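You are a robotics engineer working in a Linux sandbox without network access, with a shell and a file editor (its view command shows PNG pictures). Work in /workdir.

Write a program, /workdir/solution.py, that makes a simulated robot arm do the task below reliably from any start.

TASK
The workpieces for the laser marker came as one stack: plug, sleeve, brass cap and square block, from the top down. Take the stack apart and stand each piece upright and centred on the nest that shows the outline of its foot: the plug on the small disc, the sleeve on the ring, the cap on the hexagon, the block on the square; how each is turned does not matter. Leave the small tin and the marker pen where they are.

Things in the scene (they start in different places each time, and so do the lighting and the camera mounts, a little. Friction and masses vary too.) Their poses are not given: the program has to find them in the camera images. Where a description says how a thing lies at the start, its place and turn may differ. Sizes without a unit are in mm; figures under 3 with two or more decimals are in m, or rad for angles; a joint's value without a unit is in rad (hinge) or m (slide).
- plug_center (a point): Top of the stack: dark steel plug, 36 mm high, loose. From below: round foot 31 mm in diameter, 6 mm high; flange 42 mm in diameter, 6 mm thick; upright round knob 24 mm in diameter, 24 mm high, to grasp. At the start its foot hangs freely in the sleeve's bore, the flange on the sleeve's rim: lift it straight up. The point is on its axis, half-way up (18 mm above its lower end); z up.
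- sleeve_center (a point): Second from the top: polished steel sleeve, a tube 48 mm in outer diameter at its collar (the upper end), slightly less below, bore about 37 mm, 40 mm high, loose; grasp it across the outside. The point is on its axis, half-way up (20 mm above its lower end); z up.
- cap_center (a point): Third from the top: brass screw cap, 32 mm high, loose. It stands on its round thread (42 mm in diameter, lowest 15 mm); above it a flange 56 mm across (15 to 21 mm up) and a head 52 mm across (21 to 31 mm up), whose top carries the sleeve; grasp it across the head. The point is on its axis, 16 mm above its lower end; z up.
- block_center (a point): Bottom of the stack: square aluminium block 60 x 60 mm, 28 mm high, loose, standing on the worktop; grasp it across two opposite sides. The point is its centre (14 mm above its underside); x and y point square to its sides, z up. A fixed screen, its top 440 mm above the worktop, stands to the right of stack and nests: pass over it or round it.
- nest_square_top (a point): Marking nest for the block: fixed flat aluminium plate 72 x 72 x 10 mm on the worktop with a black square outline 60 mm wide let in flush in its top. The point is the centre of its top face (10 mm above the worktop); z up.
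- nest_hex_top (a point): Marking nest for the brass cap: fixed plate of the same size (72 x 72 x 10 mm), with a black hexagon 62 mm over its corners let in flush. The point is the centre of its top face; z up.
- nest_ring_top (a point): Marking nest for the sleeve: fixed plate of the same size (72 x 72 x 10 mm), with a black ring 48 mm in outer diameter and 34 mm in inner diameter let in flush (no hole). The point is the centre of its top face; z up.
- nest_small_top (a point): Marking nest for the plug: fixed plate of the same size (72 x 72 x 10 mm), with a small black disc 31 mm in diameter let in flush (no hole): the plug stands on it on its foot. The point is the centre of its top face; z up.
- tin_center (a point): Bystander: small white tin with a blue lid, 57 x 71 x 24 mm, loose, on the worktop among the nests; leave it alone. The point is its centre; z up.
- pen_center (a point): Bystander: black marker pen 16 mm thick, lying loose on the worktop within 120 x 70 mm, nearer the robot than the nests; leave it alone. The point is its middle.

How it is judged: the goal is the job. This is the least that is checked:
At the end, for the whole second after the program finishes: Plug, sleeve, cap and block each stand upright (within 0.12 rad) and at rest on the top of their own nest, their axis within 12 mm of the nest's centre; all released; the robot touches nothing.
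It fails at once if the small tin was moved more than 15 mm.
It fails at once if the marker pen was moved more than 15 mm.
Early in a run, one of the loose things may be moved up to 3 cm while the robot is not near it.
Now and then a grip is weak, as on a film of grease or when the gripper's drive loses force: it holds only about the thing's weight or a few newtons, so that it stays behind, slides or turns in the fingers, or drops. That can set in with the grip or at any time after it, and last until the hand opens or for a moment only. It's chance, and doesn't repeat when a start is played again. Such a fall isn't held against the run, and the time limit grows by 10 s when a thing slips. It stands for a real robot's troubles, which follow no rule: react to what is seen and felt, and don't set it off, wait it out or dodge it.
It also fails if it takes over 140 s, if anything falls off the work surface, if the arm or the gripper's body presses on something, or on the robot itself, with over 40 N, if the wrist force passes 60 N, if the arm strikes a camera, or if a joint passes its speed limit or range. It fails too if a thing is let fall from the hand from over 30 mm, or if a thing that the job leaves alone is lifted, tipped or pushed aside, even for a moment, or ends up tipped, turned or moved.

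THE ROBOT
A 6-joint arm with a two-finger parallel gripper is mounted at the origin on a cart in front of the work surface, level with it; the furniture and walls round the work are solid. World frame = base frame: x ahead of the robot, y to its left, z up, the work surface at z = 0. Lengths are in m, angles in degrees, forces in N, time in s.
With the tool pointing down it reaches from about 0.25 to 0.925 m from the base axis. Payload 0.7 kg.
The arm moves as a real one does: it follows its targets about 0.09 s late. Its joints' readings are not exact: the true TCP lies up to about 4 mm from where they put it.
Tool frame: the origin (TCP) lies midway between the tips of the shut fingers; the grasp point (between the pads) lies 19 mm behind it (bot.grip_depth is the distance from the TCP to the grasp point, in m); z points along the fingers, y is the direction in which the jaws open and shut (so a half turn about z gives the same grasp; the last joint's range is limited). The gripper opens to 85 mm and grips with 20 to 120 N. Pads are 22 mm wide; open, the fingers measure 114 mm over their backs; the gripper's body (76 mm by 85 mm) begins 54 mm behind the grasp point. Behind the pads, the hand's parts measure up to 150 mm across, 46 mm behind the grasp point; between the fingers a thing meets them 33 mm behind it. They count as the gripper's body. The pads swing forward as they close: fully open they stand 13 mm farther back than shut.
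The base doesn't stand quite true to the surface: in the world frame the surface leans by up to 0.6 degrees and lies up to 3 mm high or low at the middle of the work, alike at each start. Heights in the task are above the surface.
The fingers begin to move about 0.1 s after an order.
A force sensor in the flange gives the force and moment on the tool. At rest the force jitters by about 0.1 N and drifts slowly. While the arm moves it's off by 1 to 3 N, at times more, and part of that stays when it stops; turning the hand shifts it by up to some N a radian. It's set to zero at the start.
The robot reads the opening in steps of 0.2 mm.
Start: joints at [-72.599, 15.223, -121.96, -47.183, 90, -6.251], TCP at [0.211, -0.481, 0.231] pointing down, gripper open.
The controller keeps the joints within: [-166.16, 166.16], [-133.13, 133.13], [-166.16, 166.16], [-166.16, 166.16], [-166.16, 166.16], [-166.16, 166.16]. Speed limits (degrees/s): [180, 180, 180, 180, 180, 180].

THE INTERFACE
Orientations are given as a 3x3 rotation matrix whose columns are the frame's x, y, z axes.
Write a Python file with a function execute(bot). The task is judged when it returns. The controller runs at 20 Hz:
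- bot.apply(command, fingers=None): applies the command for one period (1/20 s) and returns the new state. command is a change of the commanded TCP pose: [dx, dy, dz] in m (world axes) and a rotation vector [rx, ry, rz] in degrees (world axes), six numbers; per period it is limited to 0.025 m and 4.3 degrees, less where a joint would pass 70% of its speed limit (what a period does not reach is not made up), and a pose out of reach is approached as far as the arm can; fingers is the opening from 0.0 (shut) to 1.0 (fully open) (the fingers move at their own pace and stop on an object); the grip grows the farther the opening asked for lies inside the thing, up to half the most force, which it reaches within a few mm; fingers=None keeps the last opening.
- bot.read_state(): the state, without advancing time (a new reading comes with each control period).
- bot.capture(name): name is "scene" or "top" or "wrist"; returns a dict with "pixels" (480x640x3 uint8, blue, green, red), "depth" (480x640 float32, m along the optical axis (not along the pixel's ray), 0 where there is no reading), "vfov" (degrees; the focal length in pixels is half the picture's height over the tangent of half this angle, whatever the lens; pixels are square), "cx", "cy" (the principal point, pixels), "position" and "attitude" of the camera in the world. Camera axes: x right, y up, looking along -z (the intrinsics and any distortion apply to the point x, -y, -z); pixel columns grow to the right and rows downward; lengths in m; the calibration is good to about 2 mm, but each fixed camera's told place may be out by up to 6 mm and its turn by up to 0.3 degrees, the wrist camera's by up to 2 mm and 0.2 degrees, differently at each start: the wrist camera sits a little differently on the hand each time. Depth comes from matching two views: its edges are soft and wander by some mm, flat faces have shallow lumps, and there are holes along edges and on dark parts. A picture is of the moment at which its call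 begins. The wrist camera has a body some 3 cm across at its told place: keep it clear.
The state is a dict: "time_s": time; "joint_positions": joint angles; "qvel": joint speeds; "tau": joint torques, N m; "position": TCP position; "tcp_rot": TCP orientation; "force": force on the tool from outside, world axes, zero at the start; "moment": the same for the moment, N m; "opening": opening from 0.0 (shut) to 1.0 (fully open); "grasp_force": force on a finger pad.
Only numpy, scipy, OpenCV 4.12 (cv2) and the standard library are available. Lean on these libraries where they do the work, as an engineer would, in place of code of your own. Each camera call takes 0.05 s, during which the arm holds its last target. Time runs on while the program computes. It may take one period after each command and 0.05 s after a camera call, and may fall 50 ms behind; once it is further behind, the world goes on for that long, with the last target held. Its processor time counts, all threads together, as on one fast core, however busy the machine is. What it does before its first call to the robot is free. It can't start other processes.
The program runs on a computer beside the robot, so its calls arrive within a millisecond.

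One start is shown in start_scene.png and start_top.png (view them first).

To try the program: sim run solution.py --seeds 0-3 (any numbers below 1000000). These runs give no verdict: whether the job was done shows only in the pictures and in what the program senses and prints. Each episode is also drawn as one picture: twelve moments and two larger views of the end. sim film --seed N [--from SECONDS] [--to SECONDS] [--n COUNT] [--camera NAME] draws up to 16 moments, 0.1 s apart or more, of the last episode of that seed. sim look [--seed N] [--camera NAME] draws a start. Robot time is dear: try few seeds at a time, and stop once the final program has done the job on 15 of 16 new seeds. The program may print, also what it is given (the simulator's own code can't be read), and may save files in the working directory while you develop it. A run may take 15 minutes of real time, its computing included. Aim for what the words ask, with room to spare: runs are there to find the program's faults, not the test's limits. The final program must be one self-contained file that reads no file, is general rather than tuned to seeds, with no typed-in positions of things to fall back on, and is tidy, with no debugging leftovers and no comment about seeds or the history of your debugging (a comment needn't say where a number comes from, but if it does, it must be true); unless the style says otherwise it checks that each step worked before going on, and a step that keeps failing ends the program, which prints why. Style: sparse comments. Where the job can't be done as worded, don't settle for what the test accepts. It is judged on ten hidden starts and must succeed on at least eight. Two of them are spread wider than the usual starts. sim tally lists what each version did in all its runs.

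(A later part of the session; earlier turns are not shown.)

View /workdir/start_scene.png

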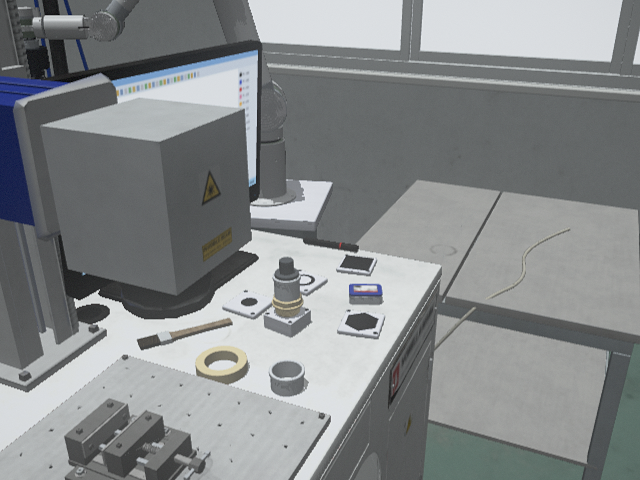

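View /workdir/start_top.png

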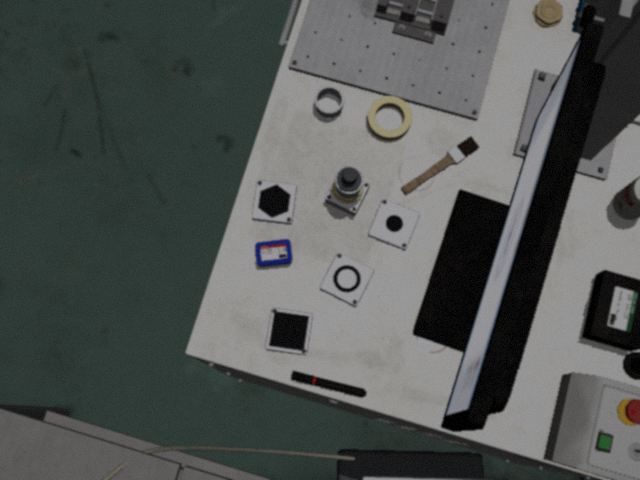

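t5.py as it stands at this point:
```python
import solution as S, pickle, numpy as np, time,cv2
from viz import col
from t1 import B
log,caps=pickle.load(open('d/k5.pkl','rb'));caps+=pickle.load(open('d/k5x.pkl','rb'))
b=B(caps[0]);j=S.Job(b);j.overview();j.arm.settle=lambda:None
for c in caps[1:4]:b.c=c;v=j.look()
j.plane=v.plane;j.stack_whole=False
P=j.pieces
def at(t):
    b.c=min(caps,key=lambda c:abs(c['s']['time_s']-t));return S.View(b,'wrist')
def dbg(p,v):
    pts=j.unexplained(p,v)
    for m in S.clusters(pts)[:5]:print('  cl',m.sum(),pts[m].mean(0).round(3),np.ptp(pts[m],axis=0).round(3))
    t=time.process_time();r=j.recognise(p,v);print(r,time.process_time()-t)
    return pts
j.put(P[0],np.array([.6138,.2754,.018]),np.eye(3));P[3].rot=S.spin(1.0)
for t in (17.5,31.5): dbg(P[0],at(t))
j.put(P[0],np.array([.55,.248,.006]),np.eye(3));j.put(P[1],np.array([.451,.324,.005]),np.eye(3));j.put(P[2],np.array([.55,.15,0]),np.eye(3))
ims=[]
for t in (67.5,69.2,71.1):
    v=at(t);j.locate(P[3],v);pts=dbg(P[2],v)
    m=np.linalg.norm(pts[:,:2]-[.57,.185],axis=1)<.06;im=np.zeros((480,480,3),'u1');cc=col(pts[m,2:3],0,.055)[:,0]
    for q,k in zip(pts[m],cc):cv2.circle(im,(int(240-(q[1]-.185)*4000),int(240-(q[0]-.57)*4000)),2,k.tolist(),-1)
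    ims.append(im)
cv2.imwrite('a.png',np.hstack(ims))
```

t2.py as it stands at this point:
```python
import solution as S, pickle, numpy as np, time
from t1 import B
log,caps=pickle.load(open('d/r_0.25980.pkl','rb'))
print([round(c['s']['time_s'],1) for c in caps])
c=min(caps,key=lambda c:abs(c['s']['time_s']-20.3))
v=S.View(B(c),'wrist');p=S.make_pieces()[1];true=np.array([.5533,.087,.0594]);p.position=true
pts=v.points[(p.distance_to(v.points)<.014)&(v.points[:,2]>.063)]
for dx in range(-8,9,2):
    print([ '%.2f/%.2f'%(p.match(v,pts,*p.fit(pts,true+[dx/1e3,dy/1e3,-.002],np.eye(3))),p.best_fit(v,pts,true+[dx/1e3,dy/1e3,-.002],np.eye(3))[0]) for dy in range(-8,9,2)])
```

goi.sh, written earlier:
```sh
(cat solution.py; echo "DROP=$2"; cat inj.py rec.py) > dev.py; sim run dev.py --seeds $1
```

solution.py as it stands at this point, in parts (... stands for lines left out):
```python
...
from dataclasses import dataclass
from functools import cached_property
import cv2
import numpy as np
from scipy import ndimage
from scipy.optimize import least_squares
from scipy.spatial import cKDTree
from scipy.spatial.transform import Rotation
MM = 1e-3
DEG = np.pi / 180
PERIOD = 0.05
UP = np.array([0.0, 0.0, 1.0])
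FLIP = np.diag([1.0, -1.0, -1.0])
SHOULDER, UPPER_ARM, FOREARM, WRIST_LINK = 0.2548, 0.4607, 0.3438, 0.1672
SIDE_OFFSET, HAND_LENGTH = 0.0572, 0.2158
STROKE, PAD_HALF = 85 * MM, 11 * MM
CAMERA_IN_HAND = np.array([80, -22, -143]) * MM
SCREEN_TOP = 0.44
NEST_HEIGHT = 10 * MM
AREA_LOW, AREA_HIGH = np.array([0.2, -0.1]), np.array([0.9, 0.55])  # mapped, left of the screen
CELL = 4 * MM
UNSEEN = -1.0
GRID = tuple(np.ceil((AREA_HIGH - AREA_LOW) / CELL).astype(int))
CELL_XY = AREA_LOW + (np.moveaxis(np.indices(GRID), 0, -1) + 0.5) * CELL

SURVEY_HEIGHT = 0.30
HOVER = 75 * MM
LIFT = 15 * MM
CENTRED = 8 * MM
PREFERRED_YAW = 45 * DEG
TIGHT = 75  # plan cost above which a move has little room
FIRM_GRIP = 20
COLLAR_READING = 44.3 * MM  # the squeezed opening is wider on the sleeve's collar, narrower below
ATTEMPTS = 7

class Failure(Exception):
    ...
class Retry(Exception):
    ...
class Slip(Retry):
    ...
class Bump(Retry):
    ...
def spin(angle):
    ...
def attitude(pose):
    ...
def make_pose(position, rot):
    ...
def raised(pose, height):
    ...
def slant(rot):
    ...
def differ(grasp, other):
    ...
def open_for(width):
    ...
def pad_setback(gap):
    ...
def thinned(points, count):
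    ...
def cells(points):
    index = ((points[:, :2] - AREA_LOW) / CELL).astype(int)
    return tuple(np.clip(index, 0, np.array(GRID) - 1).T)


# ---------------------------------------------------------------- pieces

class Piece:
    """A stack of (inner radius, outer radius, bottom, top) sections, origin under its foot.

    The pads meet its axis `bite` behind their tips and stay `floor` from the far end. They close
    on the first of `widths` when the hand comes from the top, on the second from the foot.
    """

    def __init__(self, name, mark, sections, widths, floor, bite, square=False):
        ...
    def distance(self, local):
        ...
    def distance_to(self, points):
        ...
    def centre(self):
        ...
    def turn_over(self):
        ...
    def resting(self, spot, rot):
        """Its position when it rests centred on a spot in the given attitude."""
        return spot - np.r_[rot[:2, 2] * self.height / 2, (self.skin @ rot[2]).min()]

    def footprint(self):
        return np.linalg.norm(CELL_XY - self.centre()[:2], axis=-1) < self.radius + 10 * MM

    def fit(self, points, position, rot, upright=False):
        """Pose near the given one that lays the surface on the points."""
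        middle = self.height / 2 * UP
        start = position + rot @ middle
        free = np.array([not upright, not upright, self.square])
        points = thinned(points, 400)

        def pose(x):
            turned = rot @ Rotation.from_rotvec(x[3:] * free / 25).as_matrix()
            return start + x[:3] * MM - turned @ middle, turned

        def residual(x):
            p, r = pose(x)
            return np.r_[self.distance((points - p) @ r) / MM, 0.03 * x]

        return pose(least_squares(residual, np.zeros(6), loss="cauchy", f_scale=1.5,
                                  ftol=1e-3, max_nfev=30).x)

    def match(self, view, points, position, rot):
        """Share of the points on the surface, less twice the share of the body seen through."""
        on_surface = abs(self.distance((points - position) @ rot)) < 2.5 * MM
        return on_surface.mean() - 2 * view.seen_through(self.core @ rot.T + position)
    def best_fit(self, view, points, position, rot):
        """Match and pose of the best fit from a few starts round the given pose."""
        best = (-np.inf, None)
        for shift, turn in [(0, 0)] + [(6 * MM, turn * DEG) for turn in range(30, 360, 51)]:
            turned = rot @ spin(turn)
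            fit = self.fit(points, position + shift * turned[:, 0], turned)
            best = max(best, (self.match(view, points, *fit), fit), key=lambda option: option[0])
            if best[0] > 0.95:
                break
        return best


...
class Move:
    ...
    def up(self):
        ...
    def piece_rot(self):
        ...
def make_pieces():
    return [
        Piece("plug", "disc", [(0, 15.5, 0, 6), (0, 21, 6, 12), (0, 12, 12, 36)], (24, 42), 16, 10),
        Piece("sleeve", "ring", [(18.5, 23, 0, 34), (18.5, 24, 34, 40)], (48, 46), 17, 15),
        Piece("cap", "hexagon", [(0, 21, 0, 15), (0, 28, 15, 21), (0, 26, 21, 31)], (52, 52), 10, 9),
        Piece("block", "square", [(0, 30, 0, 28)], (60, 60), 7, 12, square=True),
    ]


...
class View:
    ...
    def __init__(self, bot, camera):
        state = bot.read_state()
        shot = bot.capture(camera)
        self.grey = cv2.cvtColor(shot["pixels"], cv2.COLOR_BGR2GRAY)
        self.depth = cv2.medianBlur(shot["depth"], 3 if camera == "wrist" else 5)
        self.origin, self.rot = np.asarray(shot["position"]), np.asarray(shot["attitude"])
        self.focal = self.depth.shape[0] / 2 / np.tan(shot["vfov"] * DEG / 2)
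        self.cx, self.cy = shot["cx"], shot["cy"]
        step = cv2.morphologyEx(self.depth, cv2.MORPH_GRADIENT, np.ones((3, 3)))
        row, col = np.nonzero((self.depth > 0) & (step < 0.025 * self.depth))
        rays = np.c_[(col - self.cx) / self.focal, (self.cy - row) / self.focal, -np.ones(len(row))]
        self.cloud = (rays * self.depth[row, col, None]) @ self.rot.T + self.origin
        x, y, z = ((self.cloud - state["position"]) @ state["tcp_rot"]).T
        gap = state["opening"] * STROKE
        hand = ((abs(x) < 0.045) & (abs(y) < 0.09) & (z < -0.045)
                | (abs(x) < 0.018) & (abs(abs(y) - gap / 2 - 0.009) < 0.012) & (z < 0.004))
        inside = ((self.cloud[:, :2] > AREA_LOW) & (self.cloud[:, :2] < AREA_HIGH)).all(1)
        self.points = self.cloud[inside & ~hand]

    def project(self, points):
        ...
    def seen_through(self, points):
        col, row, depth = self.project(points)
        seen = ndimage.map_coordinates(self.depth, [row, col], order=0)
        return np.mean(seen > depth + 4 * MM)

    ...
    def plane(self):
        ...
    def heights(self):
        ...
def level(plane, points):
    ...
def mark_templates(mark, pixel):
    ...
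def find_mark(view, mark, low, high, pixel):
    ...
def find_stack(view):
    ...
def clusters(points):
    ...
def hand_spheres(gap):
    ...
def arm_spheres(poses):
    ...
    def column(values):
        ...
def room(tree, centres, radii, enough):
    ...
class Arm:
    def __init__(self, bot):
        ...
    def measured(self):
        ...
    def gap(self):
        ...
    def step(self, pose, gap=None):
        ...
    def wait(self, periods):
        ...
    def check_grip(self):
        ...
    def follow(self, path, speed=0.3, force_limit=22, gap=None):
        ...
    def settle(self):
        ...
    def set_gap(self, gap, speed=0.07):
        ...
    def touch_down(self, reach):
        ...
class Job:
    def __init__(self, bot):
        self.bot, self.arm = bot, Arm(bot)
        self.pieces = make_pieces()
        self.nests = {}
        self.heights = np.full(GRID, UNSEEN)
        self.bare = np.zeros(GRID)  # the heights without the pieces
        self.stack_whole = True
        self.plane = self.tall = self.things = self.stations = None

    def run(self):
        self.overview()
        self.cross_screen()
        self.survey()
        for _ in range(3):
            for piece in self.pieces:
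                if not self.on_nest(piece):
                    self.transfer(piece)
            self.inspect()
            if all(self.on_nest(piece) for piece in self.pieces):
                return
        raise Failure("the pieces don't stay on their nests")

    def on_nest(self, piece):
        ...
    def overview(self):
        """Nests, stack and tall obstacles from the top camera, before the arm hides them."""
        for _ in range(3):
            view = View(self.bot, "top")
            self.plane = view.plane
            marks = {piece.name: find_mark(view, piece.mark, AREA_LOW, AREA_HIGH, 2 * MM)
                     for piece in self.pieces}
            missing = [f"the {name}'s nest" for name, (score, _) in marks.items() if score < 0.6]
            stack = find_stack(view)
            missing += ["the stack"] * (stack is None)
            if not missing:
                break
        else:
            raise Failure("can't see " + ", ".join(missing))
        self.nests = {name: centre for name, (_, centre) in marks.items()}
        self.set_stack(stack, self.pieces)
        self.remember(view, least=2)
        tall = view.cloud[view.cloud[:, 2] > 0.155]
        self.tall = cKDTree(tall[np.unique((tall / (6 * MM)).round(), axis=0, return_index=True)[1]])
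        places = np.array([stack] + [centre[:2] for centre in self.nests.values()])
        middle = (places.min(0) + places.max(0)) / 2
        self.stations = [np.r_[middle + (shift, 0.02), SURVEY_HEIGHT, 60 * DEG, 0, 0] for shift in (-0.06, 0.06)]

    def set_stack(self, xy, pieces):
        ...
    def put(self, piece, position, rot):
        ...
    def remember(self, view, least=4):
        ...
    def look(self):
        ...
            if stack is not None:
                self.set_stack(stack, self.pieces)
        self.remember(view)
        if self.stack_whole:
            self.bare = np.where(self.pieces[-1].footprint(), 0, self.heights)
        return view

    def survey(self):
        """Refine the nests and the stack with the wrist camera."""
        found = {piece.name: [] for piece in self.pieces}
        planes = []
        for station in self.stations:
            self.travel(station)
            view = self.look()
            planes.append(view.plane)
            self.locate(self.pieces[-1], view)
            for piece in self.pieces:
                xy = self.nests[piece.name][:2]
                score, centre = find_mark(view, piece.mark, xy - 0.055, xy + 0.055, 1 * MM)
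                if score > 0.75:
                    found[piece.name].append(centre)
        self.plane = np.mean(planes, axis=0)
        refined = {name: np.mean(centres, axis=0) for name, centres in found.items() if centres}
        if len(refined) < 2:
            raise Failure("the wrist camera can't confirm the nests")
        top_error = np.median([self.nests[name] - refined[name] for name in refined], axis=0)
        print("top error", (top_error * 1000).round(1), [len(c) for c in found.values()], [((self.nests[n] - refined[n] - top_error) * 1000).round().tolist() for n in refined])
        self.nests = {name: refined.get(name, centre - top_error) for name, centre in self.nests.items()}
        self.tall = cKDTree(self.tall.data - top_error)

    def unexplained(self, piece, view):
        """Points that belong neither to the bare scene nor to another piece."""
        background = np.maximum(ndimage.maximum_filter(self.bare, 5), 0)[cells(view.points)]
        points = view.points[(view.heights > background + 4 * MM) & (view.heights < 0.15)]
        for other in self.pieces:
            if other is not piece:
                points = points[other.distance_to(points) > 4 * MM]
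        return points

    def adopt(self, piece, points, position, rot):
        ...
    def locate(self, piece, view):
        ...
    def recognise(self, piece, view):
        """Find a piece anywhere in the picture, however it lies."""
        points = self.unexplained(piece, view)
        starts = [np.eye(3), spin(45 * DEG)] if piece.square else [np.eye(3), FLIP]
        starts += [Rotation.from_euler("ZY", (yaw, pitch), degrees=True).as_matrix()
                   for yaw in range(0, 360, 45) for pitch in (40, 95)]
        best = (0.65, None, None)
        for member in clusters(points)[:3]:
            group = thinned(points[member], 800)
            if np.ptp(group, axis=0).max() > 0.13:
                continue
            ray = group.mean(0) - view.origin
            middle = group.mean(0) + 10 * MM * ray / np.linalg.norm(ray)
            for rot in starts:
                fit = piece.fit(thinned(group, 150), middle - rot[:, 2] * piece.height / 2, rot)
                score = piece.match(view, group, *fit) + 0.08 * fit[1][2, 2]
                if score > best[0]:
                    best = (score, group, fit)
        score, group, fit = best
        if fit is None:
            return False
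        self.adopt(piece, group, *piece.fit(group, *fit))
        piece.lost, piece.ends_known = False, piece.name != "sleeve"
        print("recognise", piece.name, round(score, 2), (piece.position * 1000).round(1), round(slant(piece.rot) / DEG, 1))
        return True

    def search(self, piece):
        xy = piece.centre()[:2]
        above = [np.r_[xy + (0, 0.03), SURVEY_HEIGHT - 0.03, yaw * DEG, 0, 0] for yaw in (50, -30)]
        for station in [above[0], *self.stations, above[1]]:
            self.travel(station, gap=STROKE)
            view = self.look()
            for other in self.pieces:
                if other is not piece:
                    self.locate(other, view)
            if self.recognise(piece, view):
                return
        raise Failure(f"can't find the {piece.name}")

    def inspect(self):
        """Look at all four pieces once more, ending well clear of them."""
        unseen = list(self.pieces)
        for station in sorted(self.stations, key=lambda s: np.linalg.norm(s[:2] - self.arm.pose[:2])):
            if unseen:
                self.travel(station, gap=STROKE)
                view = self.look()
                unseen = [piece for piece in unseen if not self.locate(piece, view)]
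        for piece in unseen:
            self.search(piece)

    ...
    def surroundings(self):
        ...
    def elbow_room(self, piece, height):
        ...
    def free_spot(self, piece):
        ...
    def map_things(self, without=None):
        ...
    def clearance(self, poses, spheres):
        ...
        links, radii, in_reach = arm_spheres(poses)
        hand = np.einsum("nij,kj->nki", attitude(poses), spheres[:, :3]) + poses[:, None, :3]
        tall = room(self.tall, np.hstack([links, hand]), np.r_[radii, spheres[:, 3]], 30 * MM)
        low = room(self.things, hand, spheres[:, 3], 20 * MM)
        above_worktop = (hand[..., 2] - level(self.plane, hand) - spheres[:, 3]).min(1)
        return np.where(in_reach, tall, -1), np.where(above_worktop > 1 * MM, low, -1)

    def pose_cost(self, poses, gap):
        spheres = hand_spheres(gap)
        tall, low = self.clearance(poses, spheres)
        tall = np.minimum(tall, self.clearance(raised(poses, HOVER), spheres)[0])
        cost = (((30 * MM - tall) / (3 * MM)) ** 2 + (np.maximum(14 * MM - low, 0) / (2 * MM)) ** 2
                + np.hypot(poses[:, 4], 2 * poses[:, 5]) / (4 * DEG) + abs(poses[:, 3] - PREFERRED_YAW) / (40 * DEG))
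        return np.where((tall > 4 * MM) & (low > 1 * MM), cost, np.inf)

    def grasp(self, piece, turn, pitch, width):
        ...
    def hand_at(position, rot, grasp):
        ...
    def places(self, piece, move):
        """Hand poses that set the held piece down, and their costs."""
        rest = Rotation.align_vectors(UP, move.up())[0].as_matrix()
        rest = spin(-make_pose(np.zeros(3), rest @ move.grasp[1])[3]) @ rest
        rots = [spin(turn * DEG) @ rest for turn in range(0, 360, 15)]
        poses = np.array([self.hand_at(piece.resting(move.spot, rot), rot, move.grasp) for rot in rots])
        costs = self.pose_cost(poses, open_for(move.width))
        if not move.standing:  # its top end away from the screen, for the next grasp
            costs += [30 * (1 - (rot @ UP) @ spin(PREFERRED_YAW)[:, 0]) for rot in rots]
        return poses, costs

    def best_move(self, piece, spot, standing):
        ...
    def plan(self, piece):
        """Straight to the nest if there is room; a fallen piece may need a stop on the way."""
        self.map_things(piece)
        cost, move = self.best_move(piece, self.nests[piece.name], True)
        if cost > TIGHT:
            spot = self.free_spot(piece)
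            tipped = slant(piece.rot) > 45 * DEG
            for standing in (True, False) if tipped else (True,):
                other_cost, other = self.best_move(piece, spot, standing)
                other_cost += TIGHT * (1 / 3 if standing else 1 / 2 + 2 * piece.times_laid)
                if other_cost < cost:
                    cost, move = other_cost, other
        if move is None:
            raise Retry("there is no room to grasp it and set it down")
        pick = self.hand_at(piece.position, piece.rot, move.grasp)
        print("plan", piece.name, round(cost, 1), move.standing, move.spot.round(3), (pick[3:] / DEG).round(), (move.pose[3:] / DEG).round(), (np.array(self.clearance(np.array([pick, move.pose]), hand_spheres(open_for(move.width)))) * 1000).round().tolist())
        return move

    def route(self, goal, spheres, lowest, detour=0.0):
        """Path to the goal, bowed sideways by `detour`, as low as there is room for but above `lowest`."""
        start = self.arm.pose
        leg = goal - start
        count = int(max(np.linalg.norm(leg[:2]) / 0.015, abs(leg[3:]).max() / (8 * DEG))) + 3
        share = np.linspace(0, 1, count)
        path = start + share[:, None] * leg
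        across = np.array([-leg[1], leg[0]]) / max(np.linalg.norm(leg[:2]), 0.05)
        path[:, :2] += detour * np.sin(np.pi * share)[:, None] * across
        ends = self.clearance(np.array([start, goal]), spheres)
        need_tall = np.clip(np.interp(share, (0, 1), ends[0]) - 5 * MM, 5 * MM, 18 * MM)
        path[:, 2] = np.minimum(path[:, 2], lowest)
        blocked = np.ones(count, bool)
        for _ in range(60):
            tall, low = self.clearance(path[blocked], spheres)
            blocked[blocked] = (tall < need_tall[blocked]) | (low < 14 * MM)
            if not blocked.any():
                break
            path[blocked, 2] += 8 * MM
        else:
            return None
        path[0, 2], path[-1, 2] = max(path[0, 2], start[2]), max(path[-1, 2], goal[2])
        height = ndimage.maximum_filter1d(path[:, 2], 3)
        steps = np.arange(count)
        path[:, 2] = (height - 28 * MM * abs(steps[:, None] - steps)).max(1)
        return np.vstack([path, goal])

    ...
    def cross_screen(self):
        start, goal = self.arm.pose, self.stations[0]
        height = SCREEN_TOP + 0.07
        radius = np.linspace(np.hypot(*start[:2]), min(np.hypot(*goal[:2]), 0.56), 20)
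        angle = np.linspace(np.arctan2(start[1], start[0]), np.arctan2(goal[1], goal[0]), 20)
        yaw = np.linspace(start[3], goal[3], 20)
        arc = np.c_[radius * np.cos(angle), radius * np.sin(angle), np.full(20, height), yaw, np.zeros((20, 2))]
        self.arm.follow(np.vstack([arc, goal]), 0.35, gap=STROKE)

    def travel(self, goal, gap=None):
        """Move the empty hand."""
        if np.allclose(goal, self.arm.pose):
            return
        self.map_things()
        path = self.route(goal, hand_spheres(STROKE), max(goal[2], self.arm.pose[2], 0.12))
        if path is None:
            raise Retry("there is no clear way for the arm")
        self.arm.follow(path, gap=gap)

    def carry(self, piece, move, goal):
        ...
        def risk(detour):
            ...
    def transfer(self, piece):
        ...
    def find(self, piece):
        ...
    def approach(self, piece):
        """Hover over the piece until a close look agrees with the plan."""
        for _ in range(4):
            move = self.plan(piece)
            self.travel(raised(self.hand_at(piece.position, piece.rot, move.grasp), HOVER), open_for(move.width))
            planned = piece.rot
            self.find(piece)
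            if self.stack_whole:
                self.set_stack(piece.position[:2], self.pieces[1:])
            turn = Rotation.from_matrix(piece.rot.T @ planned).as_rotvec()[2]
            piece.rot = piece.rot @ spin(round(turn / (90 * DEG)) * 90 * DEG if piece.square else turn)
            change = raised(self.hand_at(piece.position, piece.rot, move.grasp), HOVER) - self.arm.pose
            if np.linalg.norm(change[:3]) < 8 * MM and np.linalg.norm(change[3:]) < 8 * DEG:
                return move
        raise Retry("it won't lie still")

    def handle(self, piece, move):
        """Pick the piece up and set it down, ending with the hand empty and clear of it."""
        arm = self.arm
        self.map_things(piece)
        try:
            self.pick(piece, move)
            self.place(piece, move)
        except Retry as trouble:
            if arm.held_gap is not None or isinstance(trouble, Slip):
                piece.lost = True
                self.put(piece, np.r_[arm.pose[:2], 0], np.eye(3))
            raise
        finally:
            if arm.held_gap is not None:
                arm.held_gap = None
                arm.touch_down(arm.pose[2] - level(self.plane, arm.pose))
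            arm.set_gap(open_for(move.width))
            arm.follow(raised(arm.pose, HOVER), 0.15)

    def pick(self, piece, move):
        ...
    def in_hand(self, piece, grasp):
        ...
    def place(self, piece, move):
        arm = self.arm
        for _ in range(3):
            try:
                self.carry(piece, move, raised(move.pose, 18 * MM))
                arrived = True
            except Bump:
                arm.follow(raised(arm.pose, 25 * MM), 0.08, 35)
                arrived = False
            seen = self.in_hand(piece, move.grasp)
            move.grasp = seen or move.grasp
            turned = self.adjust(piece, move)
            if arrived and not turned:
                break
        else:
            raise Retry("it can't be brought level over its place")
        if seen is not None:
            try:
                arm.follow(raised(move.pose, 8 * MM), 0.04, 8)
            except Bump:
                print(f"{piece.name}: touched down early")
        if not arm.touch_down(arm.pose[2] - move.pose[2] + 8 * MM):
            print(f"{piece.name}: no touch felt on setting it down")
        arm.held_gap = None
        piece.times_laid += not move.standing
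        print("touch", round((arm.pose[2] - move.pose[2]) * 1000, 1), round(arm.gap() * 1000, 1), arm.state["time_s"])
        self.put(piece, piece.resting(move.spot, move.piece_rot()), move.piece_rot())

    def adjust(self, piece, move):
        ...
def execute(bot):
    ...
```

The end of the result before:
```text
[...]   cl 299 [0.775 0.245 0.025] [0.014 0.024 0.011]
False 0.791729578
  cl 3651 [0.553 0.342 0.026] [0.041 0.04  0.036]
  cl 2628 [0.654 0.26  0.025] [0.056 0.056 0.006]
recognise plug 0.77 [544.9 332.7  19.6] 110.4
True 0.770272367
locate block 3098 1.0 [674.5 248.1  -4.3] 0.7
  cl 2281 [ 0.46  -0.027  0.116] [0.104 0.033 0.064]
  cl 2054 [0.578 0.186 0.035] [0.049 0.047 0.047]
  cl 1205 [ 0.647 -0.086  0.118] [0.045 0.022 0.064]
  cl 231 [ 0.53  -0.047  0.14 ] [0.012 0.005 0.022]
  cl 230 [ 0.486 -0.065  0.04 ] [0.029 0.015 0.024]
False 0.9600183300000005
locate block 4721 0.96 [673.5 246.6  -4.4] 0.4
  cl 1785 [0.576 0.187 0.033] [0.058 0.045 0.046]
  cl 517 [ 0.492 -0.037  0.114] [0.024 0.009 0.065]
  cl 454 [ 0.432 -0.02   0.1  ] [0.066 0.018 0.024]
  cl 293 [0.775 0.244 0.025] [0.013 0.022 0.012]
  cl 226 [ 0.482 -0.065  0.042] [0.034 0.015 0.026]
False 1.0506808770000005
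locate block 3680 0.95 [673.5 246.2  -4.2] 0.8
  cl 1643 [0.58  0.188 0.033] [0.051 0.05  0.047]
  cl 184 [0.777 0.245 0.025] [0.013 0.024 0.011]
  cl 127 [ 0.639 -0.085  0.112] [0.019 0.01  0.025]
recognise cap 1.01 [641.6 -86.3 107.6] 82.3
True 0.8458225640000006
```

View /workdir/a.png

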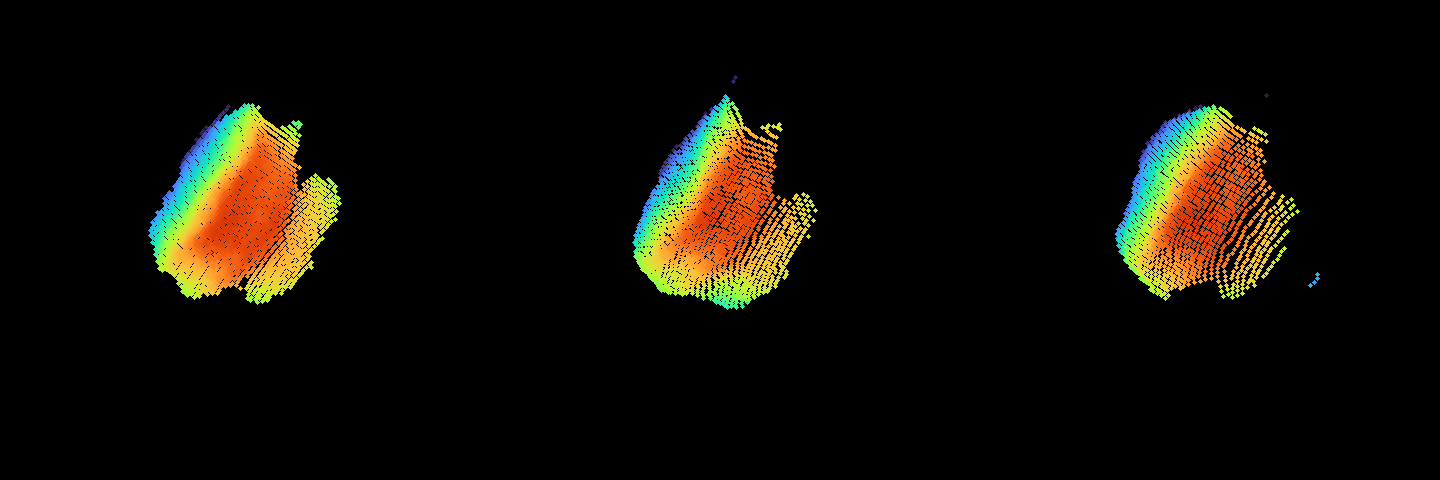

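```bash
cd /workdir; cat >> t5.py <<'E'
from scipy.spatial.transform import Rotation
for t,p,c in ((67.5,P[2],(.578,.186)),(71.1,P[2],(.578,.186)),(31.5,P[0],(.553,.342))):
  v=at(t);g=j.unexplained(p,v);g=S.thinned(g[np.linalg.norm(g[:,:2]-c,axis=1)<.04],800);ray=g.mean(0)-v.origin;mid=g.mean(0)+.01*ray/np.linalg.norm(ray);o=[]
  for yaw in range(0,360,45):
    for pi in(40,95):
        rot=Rotation.from_euler("ZY",(yaw,pi),degrees=True).as_matrix();f=p.fit(S.thinned(g,150),mid-rot[:,2]*p.height/2,rot)
        o.append((round(float(np.mean(abs(p.distance((g-f[0])@f[1]))<.0025)),2),round(float(v.seen_through(p.core@f[1].T+f[0])),2),round(np.degrees(S.slant(f[1]))),round(np.degrees(np.arctan2(f[1][1,2],f[1][0,2])))))
  print(sorted(o)[::-1][:9])
E
python3 t5.py | tail -3
```

```text
[(0.87, 0.15, 110, -123), (0.74, 0.27, 76, 15), (0.73, 0.16, 91, 47), (0.72, 0.14, 101, -170), (0.71, 0.19, 85, 82), (0.69, 0.24, 44, 37), (0.68, 0.26, 42, 99), (0.68, 0.26, 41, 16), (0.67, 0.3, 37, 115)]
[(0.72, 0.25, 45, 91), (0.72, 0.24, 79, 16), (0.72, 0.22, 88, 42), (0.72, 0.13, 110, -63), (0.72, 0.11, 37, -100), (0.71, 0.19, 92, 88), (0.71, 0.1, 100, -169), (0.68, 0.26, 40, 18), (0.68, 0.21, 46, 39)]
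[(0.92, 0.25, 113, 44), (0.92, 0.06, 116, 30), (0.79, 0.3, 121, 150), (0.75, 0.23, 90, -49), (0.74, 0.35, 98, -87), (0.73, 0.49, 104, -163), (0.73, 0.1, 37, -127), (0.72, 0.39, 74, 41), (0.72, 0.37, 77, -79)]
```

```bash
cd /workdir; python3 - <<'E'
s=open('solution.py').read()
def rep(a,b,n=1):
    global s
    assert s.count(a)==n,(a,s.count(a))
    s=s.replace(a,b)
def between(a,b,new):
    global s
    i=s.index(a);j=s.index(b,i);s=s[:i]+new+s[j:]
rep("[(0, 15.5, 0, 6), (0, 21, 6, 12), (0, 12, 12, 36)]","[(0, 15.5, 0, 12), (0, 21, 6, 12), (0, 12, 0, 36)]")
rep("(18.5, 23, 0, 34)","(18.5, 23, 0, 40)")
rep("[(0, 21, 0, 15), (0, 28, 15, 21), (0, 26, 21, 31)]","[(0, 21, 0, 31), (0, 27.5, 15, 21), (0, 25.5, 15, 31)]")
rep("A stack of (inner","A union of (inner")
rep("def fit(self, points, position, rot, upright=False):","def fit(self, points, position, rot, upright=False, tolerance=1.5):")
rep("rot @ Rotation.from_rotvec(x[3:] * free / 25).as_matrix()","rot @ cv2.Rodrigues(x[3:] * free / 25)[0]")
rep("""loss="cauchy", f_scale=1.5,
                                  ftol=1e-3, max_nfev=30).x)""","""loss="cauchy", f_scale=tolerance,
                                  x_scale=3.0, ftol=1e-3, max_nfev=30).x)""")
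rep("""        seen = ndimage.map_coordinates(self.depth, [row, col], order=0)
""","""        seen = ndimage.map_coordinates(self.nearest, [row, col], order=0)
""")
rep("""        step = cv2.morph""","""        self.nearest = cv2.erode(self.depth, np.ones((5, 5)))
        step = cv2.morph""")
between("        starts += [Rotation.from_euler","        score, group, fit = best",'''        starts += [Rotation.from_euler("ZY", (yaw, pitch), degrees=True).as_matrix()
                   for pitch in (30, 75, 110) for yaw in range(0, 360, 45)]
        best = (0.7, None, None)
        for member in clusters(points)[:3]:
            group = thinned(points[member], 800)
            extent = np.ptp(group[:, :2], axis=0)
            if extent.min() < 1.2 * piece.radius or extent.max() > 0.13:
                continue
            ray = group.mean(0) - view.origin
            middle = group.mean(0) + 10 * MM * ray / np.linalg.norm(ray)
            few = thinned(group, 150)
            for rot in starts:
                rough = piece.fit(few, middle - rot[:, 2] * piece.height / 2, rot, tolerance=5)
                fit = piece.fit(few, *rough)
                score = piece.match(view, group, *fit) + 0.05 * fit[1][2, 2]  # upright is likeliest
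                if score > best[0]:
                    best = (score, group, fit)
                if best[0] > 1.02:
                    break
''')
rep("""        points = view.points[(view.heights > background + 4 * MM) & (view.heights < 0.15)]
""","""        points = view.points[(view.heights > background + 4 * MM) & (view.heights < 0.15)
                             & self.open_ground[cells(view.points)]]
""")
rep("""        places = np.array([stack]""","""        under_tall = np.zeros(GRID, bool)
        under_tall[cells(tall)] = True
        regions = ndimage.label(ndimage.distance_transform_edt(~under_tall) * CELL > 0.025)[0]
        self.open_ground = regions == regions[cells(stack[None])]
        places = np.array([stack]""")
rep("self.plane = self.tall = self.things = self.stations = None","self.plane = self.tall = self.things = self.open_ground = self.stations = None")
rep("CENTRED = 8 * MM","CENTRED, CENTRED_FROM_AFAR = 5 * MM, 8 * MM")
between("        for _ in range(3):\n            for piece in self.pieces:\n                if not self.on_nest","    # Looking",'''        waiting = self.pieces
        for _ in range(3):
            for piece in waiting:
                self.transfer(piece)
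            self.inspect()
            waiting = [piece for piece in self.pieces if not self.on_nest(piece, CENTRED_FROM_AFAR)]
            if not waiting:
                return
        raise Failure("the pieces don't stay on their nests")

    def on_nest(self, piece, tolerance=CENTRED):
        error = piece.position - self.nests[piece.name]
        return (np.hypot(*error[:2]) < tolerance and abs(error[2]) < 7 * MM and slant(piece.rot) < 0.08
                and piece.ends_known and not piece.lost)

''')
open('solution.py','w').write(s)
E
sed -i 's/^for t,p,c in.*/import sys;cv2.imwrite("b.png",np.hstack([j.open_ground*255,np.clip(j.bare*6000+30,0,255)])[::-1,::-1].repeat(4,0).repeat(4,1));sys.exit()\n&/' t5.py; python3 t5.py; python3 t2.py | tail -9
```

View /workdir/b.png

```text
  cl 3430 [0.653 0.258 0.045] [0.12  0.061 0.096]
  cl 299 [0.775 0.245 0.025] [0.014 0.024 0.011]
False 0.82214768
  cl 3651 [0.553 0.342 0.026] [0.041 0.04  0.036]
  cl 2628 [0.654 0.26  0.025] [0.056 0.056 0.006]
recognise plug 0.98 [544.9 332.7  19.6] 110.4
True 1.434796597
locate block 3098 1.0 [674.5 248.1  -4.3] 0.7
  cl 2054 [0.578 0.186 0.035] [0.049 0.047 0.047]
recognise cap 1.02 [568.1 169.8  14.2] 71.1
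True 0.8254781009999999
locate block 4721 0.99 [673.6 246.6  -4.4] 0.4
  cl 1785 [0.576 0.187 0.033] [0.058 0.045 0.046]
  cl 293 [0.775 0.244 0.025] [0.013 0.022 0.012]
recognise cap 1.01 [569.3 168.8  13.8] 72.5
True 0.8610368880000001
locate block 3680 0.99 [673.5 246.2  -4.2] 0.8
  cl 1643 [0.58  0.188 0.033] [0.051 0.05  0.047]
  cl 184 [0.777 0.245 0.025] [0.013 0.024 0.011]
recognise cap 1.0 [570.  169.   13.7] 70.6
True 0.8815323399999997
['0.92/1.00', '1.00/1.00', '1.00/1.00', '1.00/1.00', '1.00/1.00', '1.00/1.00', '0.88/1.00', '0.88/1.00', '0.88/1.00']
['0.87/1.00', '1.00/1.00', '1.00/1.00', '0.83/1.00', '1.00/1.00', '1.00/1.00', '1.00/1.00', '0.88/1.00', '0.88/1.00']
['1.00/1.00', '1.00/1.00', '0.90/1.00', '1.00/1.00', '1.00/1.00', '1.00/1.00', '1.00/1.00', '0.88/1.00', '0.88/1.00']
['1.00/1.00', '1.00/1.00', '0.88/1.00', '1.00/1.00', '1.00/1.00', '1.00/1.00', '0.88/1.00', '0.88/1.00', '0.88/1.00']
['1.00/1.00', '1.00/1.00', '1.00/1.00', '1.00/1.00', '1.00/1.00', '1.00/1.00', '0.88/1.00', '0.88/1.00', '0.88/1.00']
['1.00/1.00', '1.00/1.00', '1.00/1.00', '1.00/1.00', '1.00/1.00', '0.83/1.00', '0.91/1.00', '0.90/1.00', '0.88/1.00']
['1.00/1.00', '1.00/1.00', '1.00/1.00', '0.83/1.00', '0.83/1.00', '0.83/1.00', '0.90/1.00', '0.91/1.00', '0.90/0.93']
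['0.83/1.00', '0.83/1.00', '0.83/1.00', '0.83/1.00', '0.83/1.00', '0.83/1.00', '0.91/1.00', '0.91/0.94', '0.81/0.94']
['0.83/1.00', '0.83/1.00', '0.83/1.00', '0.83/1.00', '0.83/1.00', '0.83/0.93', '0.89/0.93', '0.88/0.94', '0.88/1.00']
[ WARN:0@5.746] global loadsave.cpp:1063 imwrite_ Unsupported depth image for selected encoder is fallbacked to CV_8U.
```

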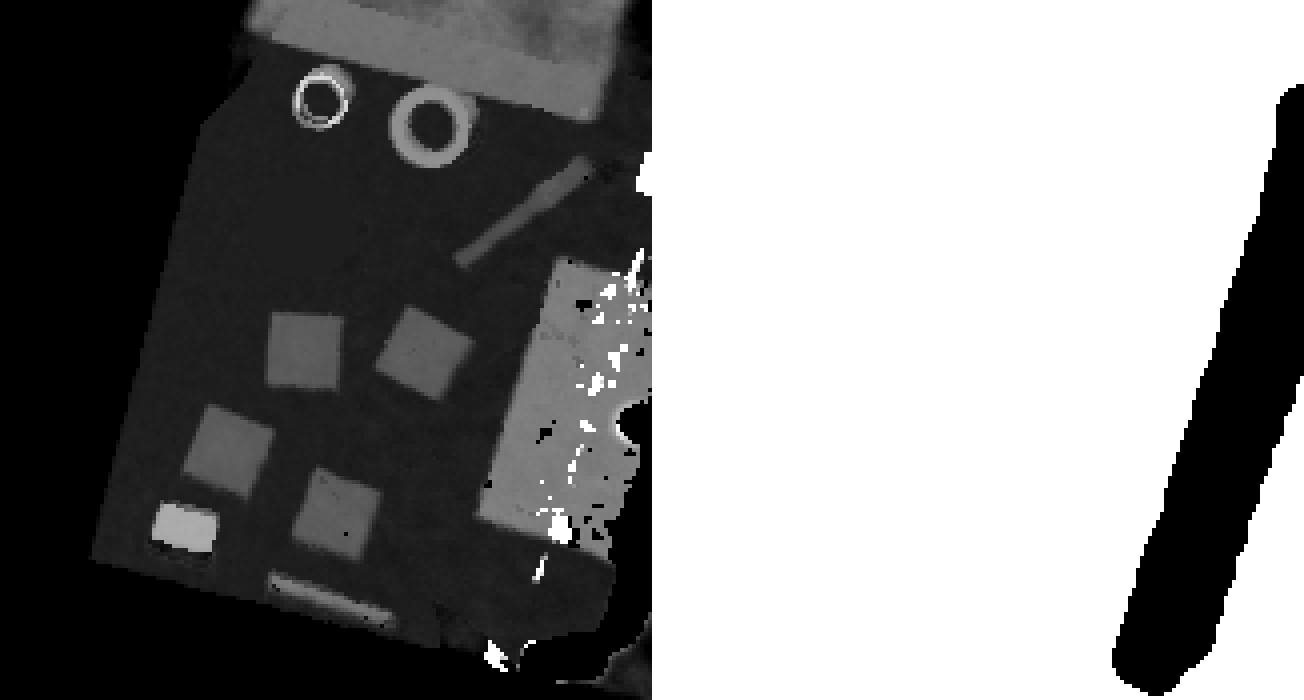

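```bash
cd /workdir; python3 - <<'E'
s=open('solution.py').read()
def rep(a,b,n=1):
    global s
    assert s.count(a)==n,(a,s.count(a))
    s=s.replace(a,b)
def between(a,b,new):
    global s
    i=s.index(a);j=s.index(b,i);s=s[:i]+new+s[j:]
between("        under_tall[cells(tall)]","        places = np.array([stack]","""        under_tall[cells(view.points[view.heights > 0.17])] = True
        beside_screen = ndimage.binary_dilation(under_tall, iterations=7)
        self.open_ground = ~np.logical_or.accumulate(beside_screen[:, ::-1], axis=1)[:, ::-1]
""")
rep("np.ones((5, 5))","np.ones((3, 3))");rep("best[0] > 0.95","best[0] > 0.97")
between("        if not move.standing:  # its top","        return poses, costs","""        if not move.standing:  # room for the next grasp, leaning over its top end
            tops = np.array(rots)[:, :, 2]
            nexts = np.c_[move.spot + 0.015 * UP, 0, 50 * DEG, 0].repeat(len(rots), 0)
            nexts[:, 3] = np.arctan2(tops[:, 1], tops[:, 0])
            costs += np.minimum(self.pose_cost(nexts, open_for(piece.widths[0])), 2 * TIGHT) / 2
""".replace("np.c_[move.spot + 0.015 * UP, 0, 50 * DEG, 0].repeat(len(rots), 0)","np.tile(np.r_[move.spot + 0.015 * UP, 0, 50 * DEG, 0], (len(rots), 1))"))
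open('solution.py','w').write(s)
E
python3 t5.py 2>&1| grep -v cl; python3 t2.py | tail -9; for i in 0 1 2; do OMP_NUM_THREADS=1 python3 t4.py $i & done; wait
```

```text
[ WARN:0@5.649] global loadsave.cpp:1063 imwrite_ Unsupported depth image for selected encoder is fallbacked to CV_8U.
False 0.8188653779999999
recognise plug 0.98 [544.9 332.7  19.6] 110.4
True 1.469212937
locate block 3098 1.0 [674.5 248.1  -4.3] 0.7
recognise cap 1.02 [568.1 169.8  14.2] 71.1
True 0.876456922
locate block 4721 0.99 [673.6 246.6  -4.4] 0.4
recognise cap 1.01 [569.3 168.8  13.8] 72.5
True 0.8465153240000003
locate block 3680 0.99 [673.5 246.2  -4.2] 0.8
recognise cap 1.0 [570.  169.   13.7] 70.6
True 0.8462734820000009
['0.75/1.00', '1.00/1.00', '1.00/1.00', '1.00/1.00', '1.00/1.00', '1.00/1.00', '0.75/1.00', '0.75/1.00', '0.75/1.00']
['0.78/1.00', '1.00/1.00', '1.00/1.00', '0.64/1.00', '1.00/1.00', '1.00/1.00', '1.00/1.00', '0.75/1.00', '0.75/1.00']
['1.00/1.00', '1.00/1.00', '0.77/1.00', '1.00/1.00', '1.00/1.00', '1.00/1.00', '1.00/1.00', '0.75/1.00', '0.75/1.00']
['1.00/1.00', '1.00/1.00', '0.75/1.00', '1.00/1.00', '1.00/1.00', '1.00/1.00', '0.75/1.00', '0.75/1.00', '0.75/1.00']
['1.00/1.00', '1.00/1.00', '1.00/1.00', '1.00/1.00', '1.00/1.00', '1.00/1.00', '0.75/1.00', '0.75/1.00', '0.75/1.00']
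['1.00/1.00', '1.00/1.00', '1.00/1.00', '1.00/1.00', '1.00/1.00', '0.64/1.00', '0.77/1.00', '0.75/1.00', '0.75/1.00']
['1.00/1.00', '1.00/1.00', '1.00/1.00', '0.64/1.00', '0.64/1.00', '0.64/1.00', '0.77/1.00', '0.77/1.00', '0.77/0.79']
['0.64/1.00', '0.64/1.00', '0.64/1.00', '0.64/1.00', '0.64/1.00', '0.64/1.00', '0.75/1.00', '0.77/0.82', '0.65/0.82']
['0.64/1.00', '0.64/1.00', '0.64/1.00', '0.64/1.00', '0.64/1.00', '0.64/0.79', '0.71/0.82', '0.75/0.82', '0.75/1.00']
d/t_0.24276.pkl sleeve 90 [0.618 0.161] X
d/t_0.24731.pkl plug 110 [0.42  0.251] X
[(('cap', 78, 'LN'), 4), (('cap', 78, 'N'), 7), (('cap', 180, 'LN'), 1), (('plug', 110, 'LN'), 5), (('plug', 110, 'N'), 6), (('plug', 110, 'X'), 1), (('sleeve', 90, 'LN'), 2), (('sleeve', 90, 'N'), 5), (('sleeve', 90, 'X'), 1), (('sleeve', 180, 'LN'), 4)] [0.2097582  0.71687182]
[(('cap', 78, 'LN'), 2), (('cap', 78, 'N'), 5), (('cap', 180, 'LN'), 5), (('plug', 110, 'LN'), 10), (('plug', 110, 'N'), 2), (('sleeve', 90, 'LN'), 1), (('sleeve', 90, 'N'), 6), (('sleeve', 180, 'LN'), 5)] [0.21506447 0.79137679]
[(('cap', 78, 'LN'), 1), (('cap', 78, 'N'), 5), (('cap', 180, 'LN'), 6), (('plug', 110, 'LN'), 10), (('plug', 110, 'N'), 2), (('sleeve', 90, 'LN'), 2), (('sleeve', 90, 'N'), 7), (('sleeve', 180, 'LN'), 3)] [0.23737198 0.76810774]
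```

```bash
cd /workdir; python3 - <<'E'
s=open('solution.py').read()
def rep(a,b,n=1):
    global s
    assert s.count(a)==n,(a,s.count(a))
    s=s.replace(a,b)
def between(a,b,new):
    global s
    i=s.index(a);j=s.index(b,i);s=s[:i]+new+s[j:]
rep("        path[:, 2] = np.minimum(path[:, 2], lowest)\n","        path[:, 2] = lowest\n")
between("        if seen is not None:\n            try:","        if not arm.touch_down(arm.pose[2] - move","        arm.follow(np.r_[move.pose[:2], arm.pose[2:]], 0.05)\n")
rep("""            seen = self.in_hand(piece, move.grasp)
            move.grasp = seen or move.grasp
""","""            move.grasp = self.in_hand(piece, move.grasp) or move.grasp
""")
rep("""            self.travel(station)
            view = self.look()
""","""            view = self.look_from(station)
""")
rep("""            self.travel(station, gap=STROKE)
            view = self.look()
            for other""","""            view = self.look_from(station)
            for other""")
rep("""                self.travel(station, gap=STROKE)
                view = self.look()
""","""                view = self.look_from(station)
""")
rep("    def survey(self):","""    def look_from(self, station):
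        self.travel(self.above_screen(station), STROKE)
        return self.look()

    def survey(self):""")
rep("    def pose_cost(self",'''    def above_screen(self, pose):
        """The pose, raised as far as the arm needs to be well clear of the screen."""
        poses = np.array([raised(pose, height) for height in np.arange(0, 0.15, 0.01)])
        links, radii, _ = arm_spheres(poses)
        return poses[room(self.tall, links, radii, 25 * MM).argmax()]

    def pose_cost(self''')
rep("start, goal = self.arm.pose, self.stations[0]","start, goal = self.arm.pose, self.above_screen(self.stations[0])")
rep("def travel(self, goal, gap=None):","def travel(self, goal, gap):")
between("            change = raised(self.hand_at","        raise Retry(\"it won't lie","""            pick = self.hand_at(piece.position, piece.rot, move.grasp)
            change = raised(pick, HOVER) - self.arm.pose
            self.map_things(piece)
            if (np.linalg.norm(change[:3]) < 8 * MM and np.linalg.norm(change[3:]) < 8 * DEG
                    and np.isfinite(self.pose_cost(np.array([pick, move.pose]), open_for(move.width))).all()):
                return move
""")
rep("        arm = self.arm\n        self.map_things(piece)\n        try:","        arm = self.arm\n        try:")
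rep("it won't lie still","no plan holds up to a close look")
open('solution.py','w').write(s)
E
sh goi.sh 5 "dict(plug=.045,sleeve=.04,cap=.042,block=.05)" > out.txt;sh goi.sh 8-9 "dict(plug=.05,sleeve=.045,cap=.05)" >> out.txt; grep -v -e "^    locate .* \(0.9\|1.0\|few\)" out.txt | cut -c1-170
```

```text
seed 5: ran (20.34 s, 2.39 s of it while the program computed)
  peaks (forces smoothed over 0.04 s; joint_speed as a share of its limit): {'wrist_N': 3.56, 'joint_speed': 0.35}
  printed:
    top error [ 3.3 -1.  -8.1] [2, 2, 2, 2] [[0.0, -1.0, 0.0], [2.0, 1.0, -0.0], [-1.0, -1.0, 0.0], [-0.0, 3.0, -1.0]]
    plan plug 0.4 True [0.55  0.248 0.006] [45.  0.  0.] [45.  0.  0.] [[30.0, 30.0], [14.0, 19.0]]
    plan plug 0.0 True [0.55  0.248 0.006] [45.  0.  0.] [45.  0.  0.] [[30.0, 30.0], [15.0, 19.0]]
    grip 21.8 58.6 [-1.1 -5.   2.3] 11.2833
    in hand 3805 0.94 [-0.3  0.9  0.4] [-0.4  0.4  0. ] 59
    carry 0.0 135 135 135 99 43 39
    INJECT plug 13.4417
    plug: it slipped out of the fingers 15.8917
    locate block 1633 0.81 [676.4 246.3  -3.9] 0.6
    recognise plug 0.95 [622.3 261.1  18. ] 107.6
    plug: there is no room to grasp it and set it down 17.2417
    plug: there is no room to grasp it and set it down 17.2417
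    plug: there is no room to grasp it and set it down 17.2417
    plug: there is no room to grasp it and set it down 17.2417
    plug: there is no room to grasp it and set it down 17.2417
    plug: there is no room to grasp it and set it down 17.2417
    Stopped: gave up on the plug: there is no room to grasp it and set it down
    rec 0.26148
seed 5 drawn, picture: /workdir/pics/film_29_5.png
1 run
seed 8: ran (99.92 s, 4.67 s of it while the program computed)
  peaks (forces smoothed over 0.04 s; joint_speed as a share of its limit): {'wrist_N': 10.06, 'joint_speed': 0.46}
  printed:
    top error [ 2.5 -1.   5.7] [2, 2, 2, 2] [[-2.0, 0.0, -0.0], [-1.0, 0.0, -0.0], [1.0, 1.0, 0.0], [2.0, -1.0, 0.0]]
    plan plug 16.1 True [0.493 0.127 0.01 ] [60. 28.  0.] [60. 28. -0.] [[30.0, 30.0], [16.0, 20.0]]
    grip 21.6 58.6 [8.6 6.4 1.9] 11.925
    in hand 1420 1.0 [ 7.3 -0.5 11.6] [-0.   0.4  0. ] 59
    plug: the grip did not hold on lifting 15.9167
    plan plug 16.1 True [0.493 0.127 0.01 ] [60. 28.  0.] [60. 28. -0.] [[30.0, 30.0], [16.0, 20.0]]
    grip 21.6 58.6 [8.7 6.2 1.8] 19.5583
    in hand 1565 1.0 [ 0.  -0.7 -0.6] [-0.2  1.   0.1] 59
    carry 0.02 137 137 137 101 65 49 49 49
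    INJECT plug 22.025
    plug: it slipped out of the fingers 24.475
    recognise plug 1.04 [513.6 145.2   9.9] 0.0
    plan plug 16.3 True [0.493 0.127 0.01 ] [60. 28.  0.] [60. 28. -0.] [[30.0, 30.0], [20.0, 20.0]]
    grip 21.6 58.4 [7.6 6.1 8.7] 30.95
    in hand 5147 1.0 [-0.7 -0.4 -0.6] [-0.6 -0.6  0.3] 59
    carry 0.0 49 49 49
    in hand 5181 1.0 [-0.6 -0.2 -0.5] [-0.3 -0.5  0.1] 59
    touch 0.8 21.4 35.6333
    error [-0.3  0.2  0.3]
    plan sleeve 0.4 True [0.54  0.253 0.009] [45.  0.  0.] [45.  0.  0.] [[30.0, 30.0], [20.0, 20.0]]
    grip 45.3 60.7 [7.6 4.4 3.7] 41.9667
    in hand 2518 0.97 [-0.1 -0.4 -0.6] [-0.3 -0.6 -0. ] 61
    carry 0.0 88 88 88 64 40
    INJECT sleeve 43.8167
    sleeve: it slipped out of the fingers 46.2667
    locate block 2131 0.58 [635.6 211.7   5.6] 15.0
    recognise sleeve 1.05 [584.4 229.7   3.6] 15.2
    plan sleeve 14.5 True [0.54  0.253 0.009] [-6.  1.  4.] [  0. -14.   0.] [[30.0, 30.0], [10.0, 20.0]]
    grip 44.9 60.7 [ 4.9 -0.2  1.8] 52.925
    in hand 2067 0.5 [ 1.2 -0.3 -0.8] [-0.4  0.2 -0.1] 61
    sleeve: the grip did not hold on lifting 57.575
    plan sleeve 12.2 True [0.54  0.253 0.009] [-21.   2.  -0.] [-15. -14.   0.] [[30.0, 30.0], [10.0, 20.0]]
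    grip 45.1 60.4 [ 3.3 -0.7  4.4] 61.3833
    in hand 2430 0.51 [ 0.8 -0.6 -0.9] [-0.   0.2 -0. ] 61
    sleeve: the grip did not hold on lifting 66.075
    plan sleeve 12.4 True [0.54  0.253 0.009] [-21.   2.  -1.] [-15. -14.   0.] [[30.0, 30.0], [10.0, 20.0]]
    grip 45.1 60.5 [ 3.3 -0.8  4. ] 69.2583
    in hand 2453 0.53 [6.8 0.6 4.6] [-2.3  8.8 -0.6] 21
    sleeve: the grip did not hold on lifting 73.8167
    plan sleeve 11.8 True [0.54  0.253 0.009] [-21.   2.  -0.] [-15. -14.   0.] [[30.0, 30.0], [10.0, 20.0]]
    grip 44.9 60.5 [ 3.1 -0.2  4.8] 77.625
    in hand 2404 0.51 [ 1.1 -0.5 -0.7] [-0. -0. -0.] 61
    sleeve: the grip did not hold on lifting 82.3
    plan sleeve 12.9 True [0.54  0.253 0.009] [-6.  2.  3.] [  0. -14.   0.] [[30.0, 30.0], [10.0, 20.0]]
    grip 45.1 60.7 [4.4 0.  1.8] 86.225
    in hand 2075 0.51 [ 1.9 -0.3 -1.1] [-0.3  0.1 -0.1] 61
    sleeve: the grip did not hold on lifting 90.9167
    plan sleeve 12.0 True [0.54  0.253 0.009] [-6.  2.  3.] [  0. -14.   0.] [[30.0, 30.0], [10.0, 20.0]]
    grip 45.1 60.3 [4.3 0.3 6.4] 93.9083
    in hand 2074 0.5 [ 1.3 -0.3 -1. ] [-0.1  0.2 -0. ] 61
    sleeve: the grip did not hold on lifting 98.6167
    Stopped: gave up on the sleeve: the grip did not hold on lifting
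    rec 0.26788
seed 9: ran (112.22 s, 4.47 s of it while the program computed)
  peaks (forces smoothed over 0.04 s; joint_speed as a share of its limit): {'wrist_N': 13.5, 'joint_speed': 0.68}
  printed:
    top error [9.5 2.  2.2] [2, 2, 2, 2] [[1.0, 2.0, -0.0], [-2.0, 0.0, 0.0], [1.0, 0.0, -0.0], [-1.0, -2.0, 0.0]]
    plan plug 3.9 True [0.36  0.27  0.008] [45.  7. -0.] [45.  7. -0.] [[30.0, 30.0], [15.0, 20.0]]
    grip 21.6 58.6 [-4.3  2.9  2.3] 11.9833
    in hand 2498 0.95 [ 0.2  0.7 -0.8] [ 0.4 -0.1 -0. ] 59
    carry -0.02 130 130 130 94 42 42 42
    INJECT plug 14.3
    plug: it slipped out of the fingers 16.75
    recognise plug 0.97 [340.3 356.9  19.4] 109.6
    plan plug 51.4 False [ 0.578  0.234 -0.002] [21. 13. -0.] [30. -7.  0.] [[30.0, 30.0], [13.0, 18.0]]
    grip 37.8 59.4 [-2.3  3.   5.7] 23.5333
    in hand 3476 1.0 [ 0.7  1.2 -0.8] [ 0.1 -0.3 -0.9] 60
    carry -0.04 23 31 31 31 31 39 39 39 39 23 23
    in hand 4069 1.0 [ 0.6  1.  -0.7] [ 0.1 -0.  -0.4] 60
    touch 1.5 37.8 29.6333
    error [-6.1 -3.1 23.4]
    plan plug 46.6 True [0.36  0.27  0.008] [30. 47. -0.] [-45. -63.  -0.] [[30.0, 30.0], [7.0, 20.0]]
    grip 20.9 59.8 [-2.9  3.3  0.8] 36.4417
    in hand 4250 1.0 [-0.7  1.  -0.3] [-0.4  0.2 -0.8] 60
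    carry -0.02 54 54 54 54 54 54 54 54 54 54
    in hand 3794 1.0 [-1.   1.  -0.6] [-0.4 -0.4 -0.8] 60
    touch -1.1 20.9 43.0417
    error [ 0.1  1.2 -1.2]
    plan sleeve 12.8 True [0.574 0.134 0.009] [45. 21. -0.] [45. 21. -0.] [[30.0, 30.0], [20.0, 20.0]]
    grip 44.9 60.0 [-4.5  3.   7.7] 50.6917
    in hand 2283 0.95 [-0.9  1.6 -0.4] [-0.8 -1.1  0.3] 61
    carry 0.04 92 92 92 60 44 44 44 44 44 44 44
    INJECT sleeve 53.7333
    sleeve: it slipped out of the fingers 56.1833
    recognise sleeve 0.91 [597.5 191.   23.9] 85.6
    plan sleeve 33.0 True [0.574 0.134 0.009] [ 59.  42. -20.] [-45. -42.   0.] [[30.0, 30.0], [18.0, 20.0]]
    grip 45.1 60.2 [-8.   5.1 11. ] 63.475
    in hand 5683 1.0 [-0.9  0.9 -0.2] [ 0.1 -0.6  0.1] 61
    carry 0.0 48 48 48 48 48 80 80 56
    in hand 5600 1.0 [-1.1  1.  -0.3] [ 0.2 -0.7  0.1] 61
    touch -0.6 44.9 69.925
    error [ 0.1  0.2 -0.4]
    plan cap 5.7 True [0.484 0.224 0.008] [45.  7. -0.] [45.  7. -0.] [[30.0, 30.0], [17.0, 17.0]]
    grip 49.6 60.7 [-4.3  2.7  8.7] 77.2333
    in hand 2013 1.0 [-0.   1.2 -0.5] [-0.5 -0.3  0.1] 62
    carry 0.0 57 57 57 49 33 33 33
    INJECT cap 79.2333
    cap: it slipped out of the fingers 81.6833
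    recognise cap 1.04 [492.2 300.4  -2.1] 0.0
    plan cap 5.4 True [0.484 0.224 0.008] [60.  7.  0.] [60.  7.  0.] [[30.0, 30.0], [12.0, 17.0]]
    grip 49.8 60.6 [-6.1  2.9  9.4] 87.5667
    in hand 3251 1.0 [ 0.5  1.3 -0.9] [-0.4 -0.3  0.1] 63
    carry 0.0 33 33 33 33 33
    in hand 3263 1.0 [ 0.8  1.4 -0.9] [-0.4 -0.1  0.1] 63
    touch 1.8 49.8 92.4417
    error [-1.   0.4  1.1]
    plan block 1.9 True [0.671 0.254 0.008] [75.  0.  0.] [75.  0.  0.] [[30.0, 30.0], [20.0, 18.0]]
    grip 58.7 64.8 [-5.8  3.6  1.7] 99.8083
    in hand 3073 1.0 [ 1.4  0.  -0.8] [-0.2 -0.3  0. ] 65
    carry -0.04 27 27 27 27 27 27 27 27 27 27
    in hand 3063 1.0 [ 1.4  0.1 -0.8] [-0.3 -0.2 -0. ] 65
    touch 1.2 58.7 105.925
    error [ 1.6 -1.8  0.7]
    All four pieces stand on their nests.
    rec 0.25667
seed 8 drawn, picture: /workdir/pics/film_31_8.png
seed 9 drawn, picture: /workdir/pics/film_31_9.png
2 run
```

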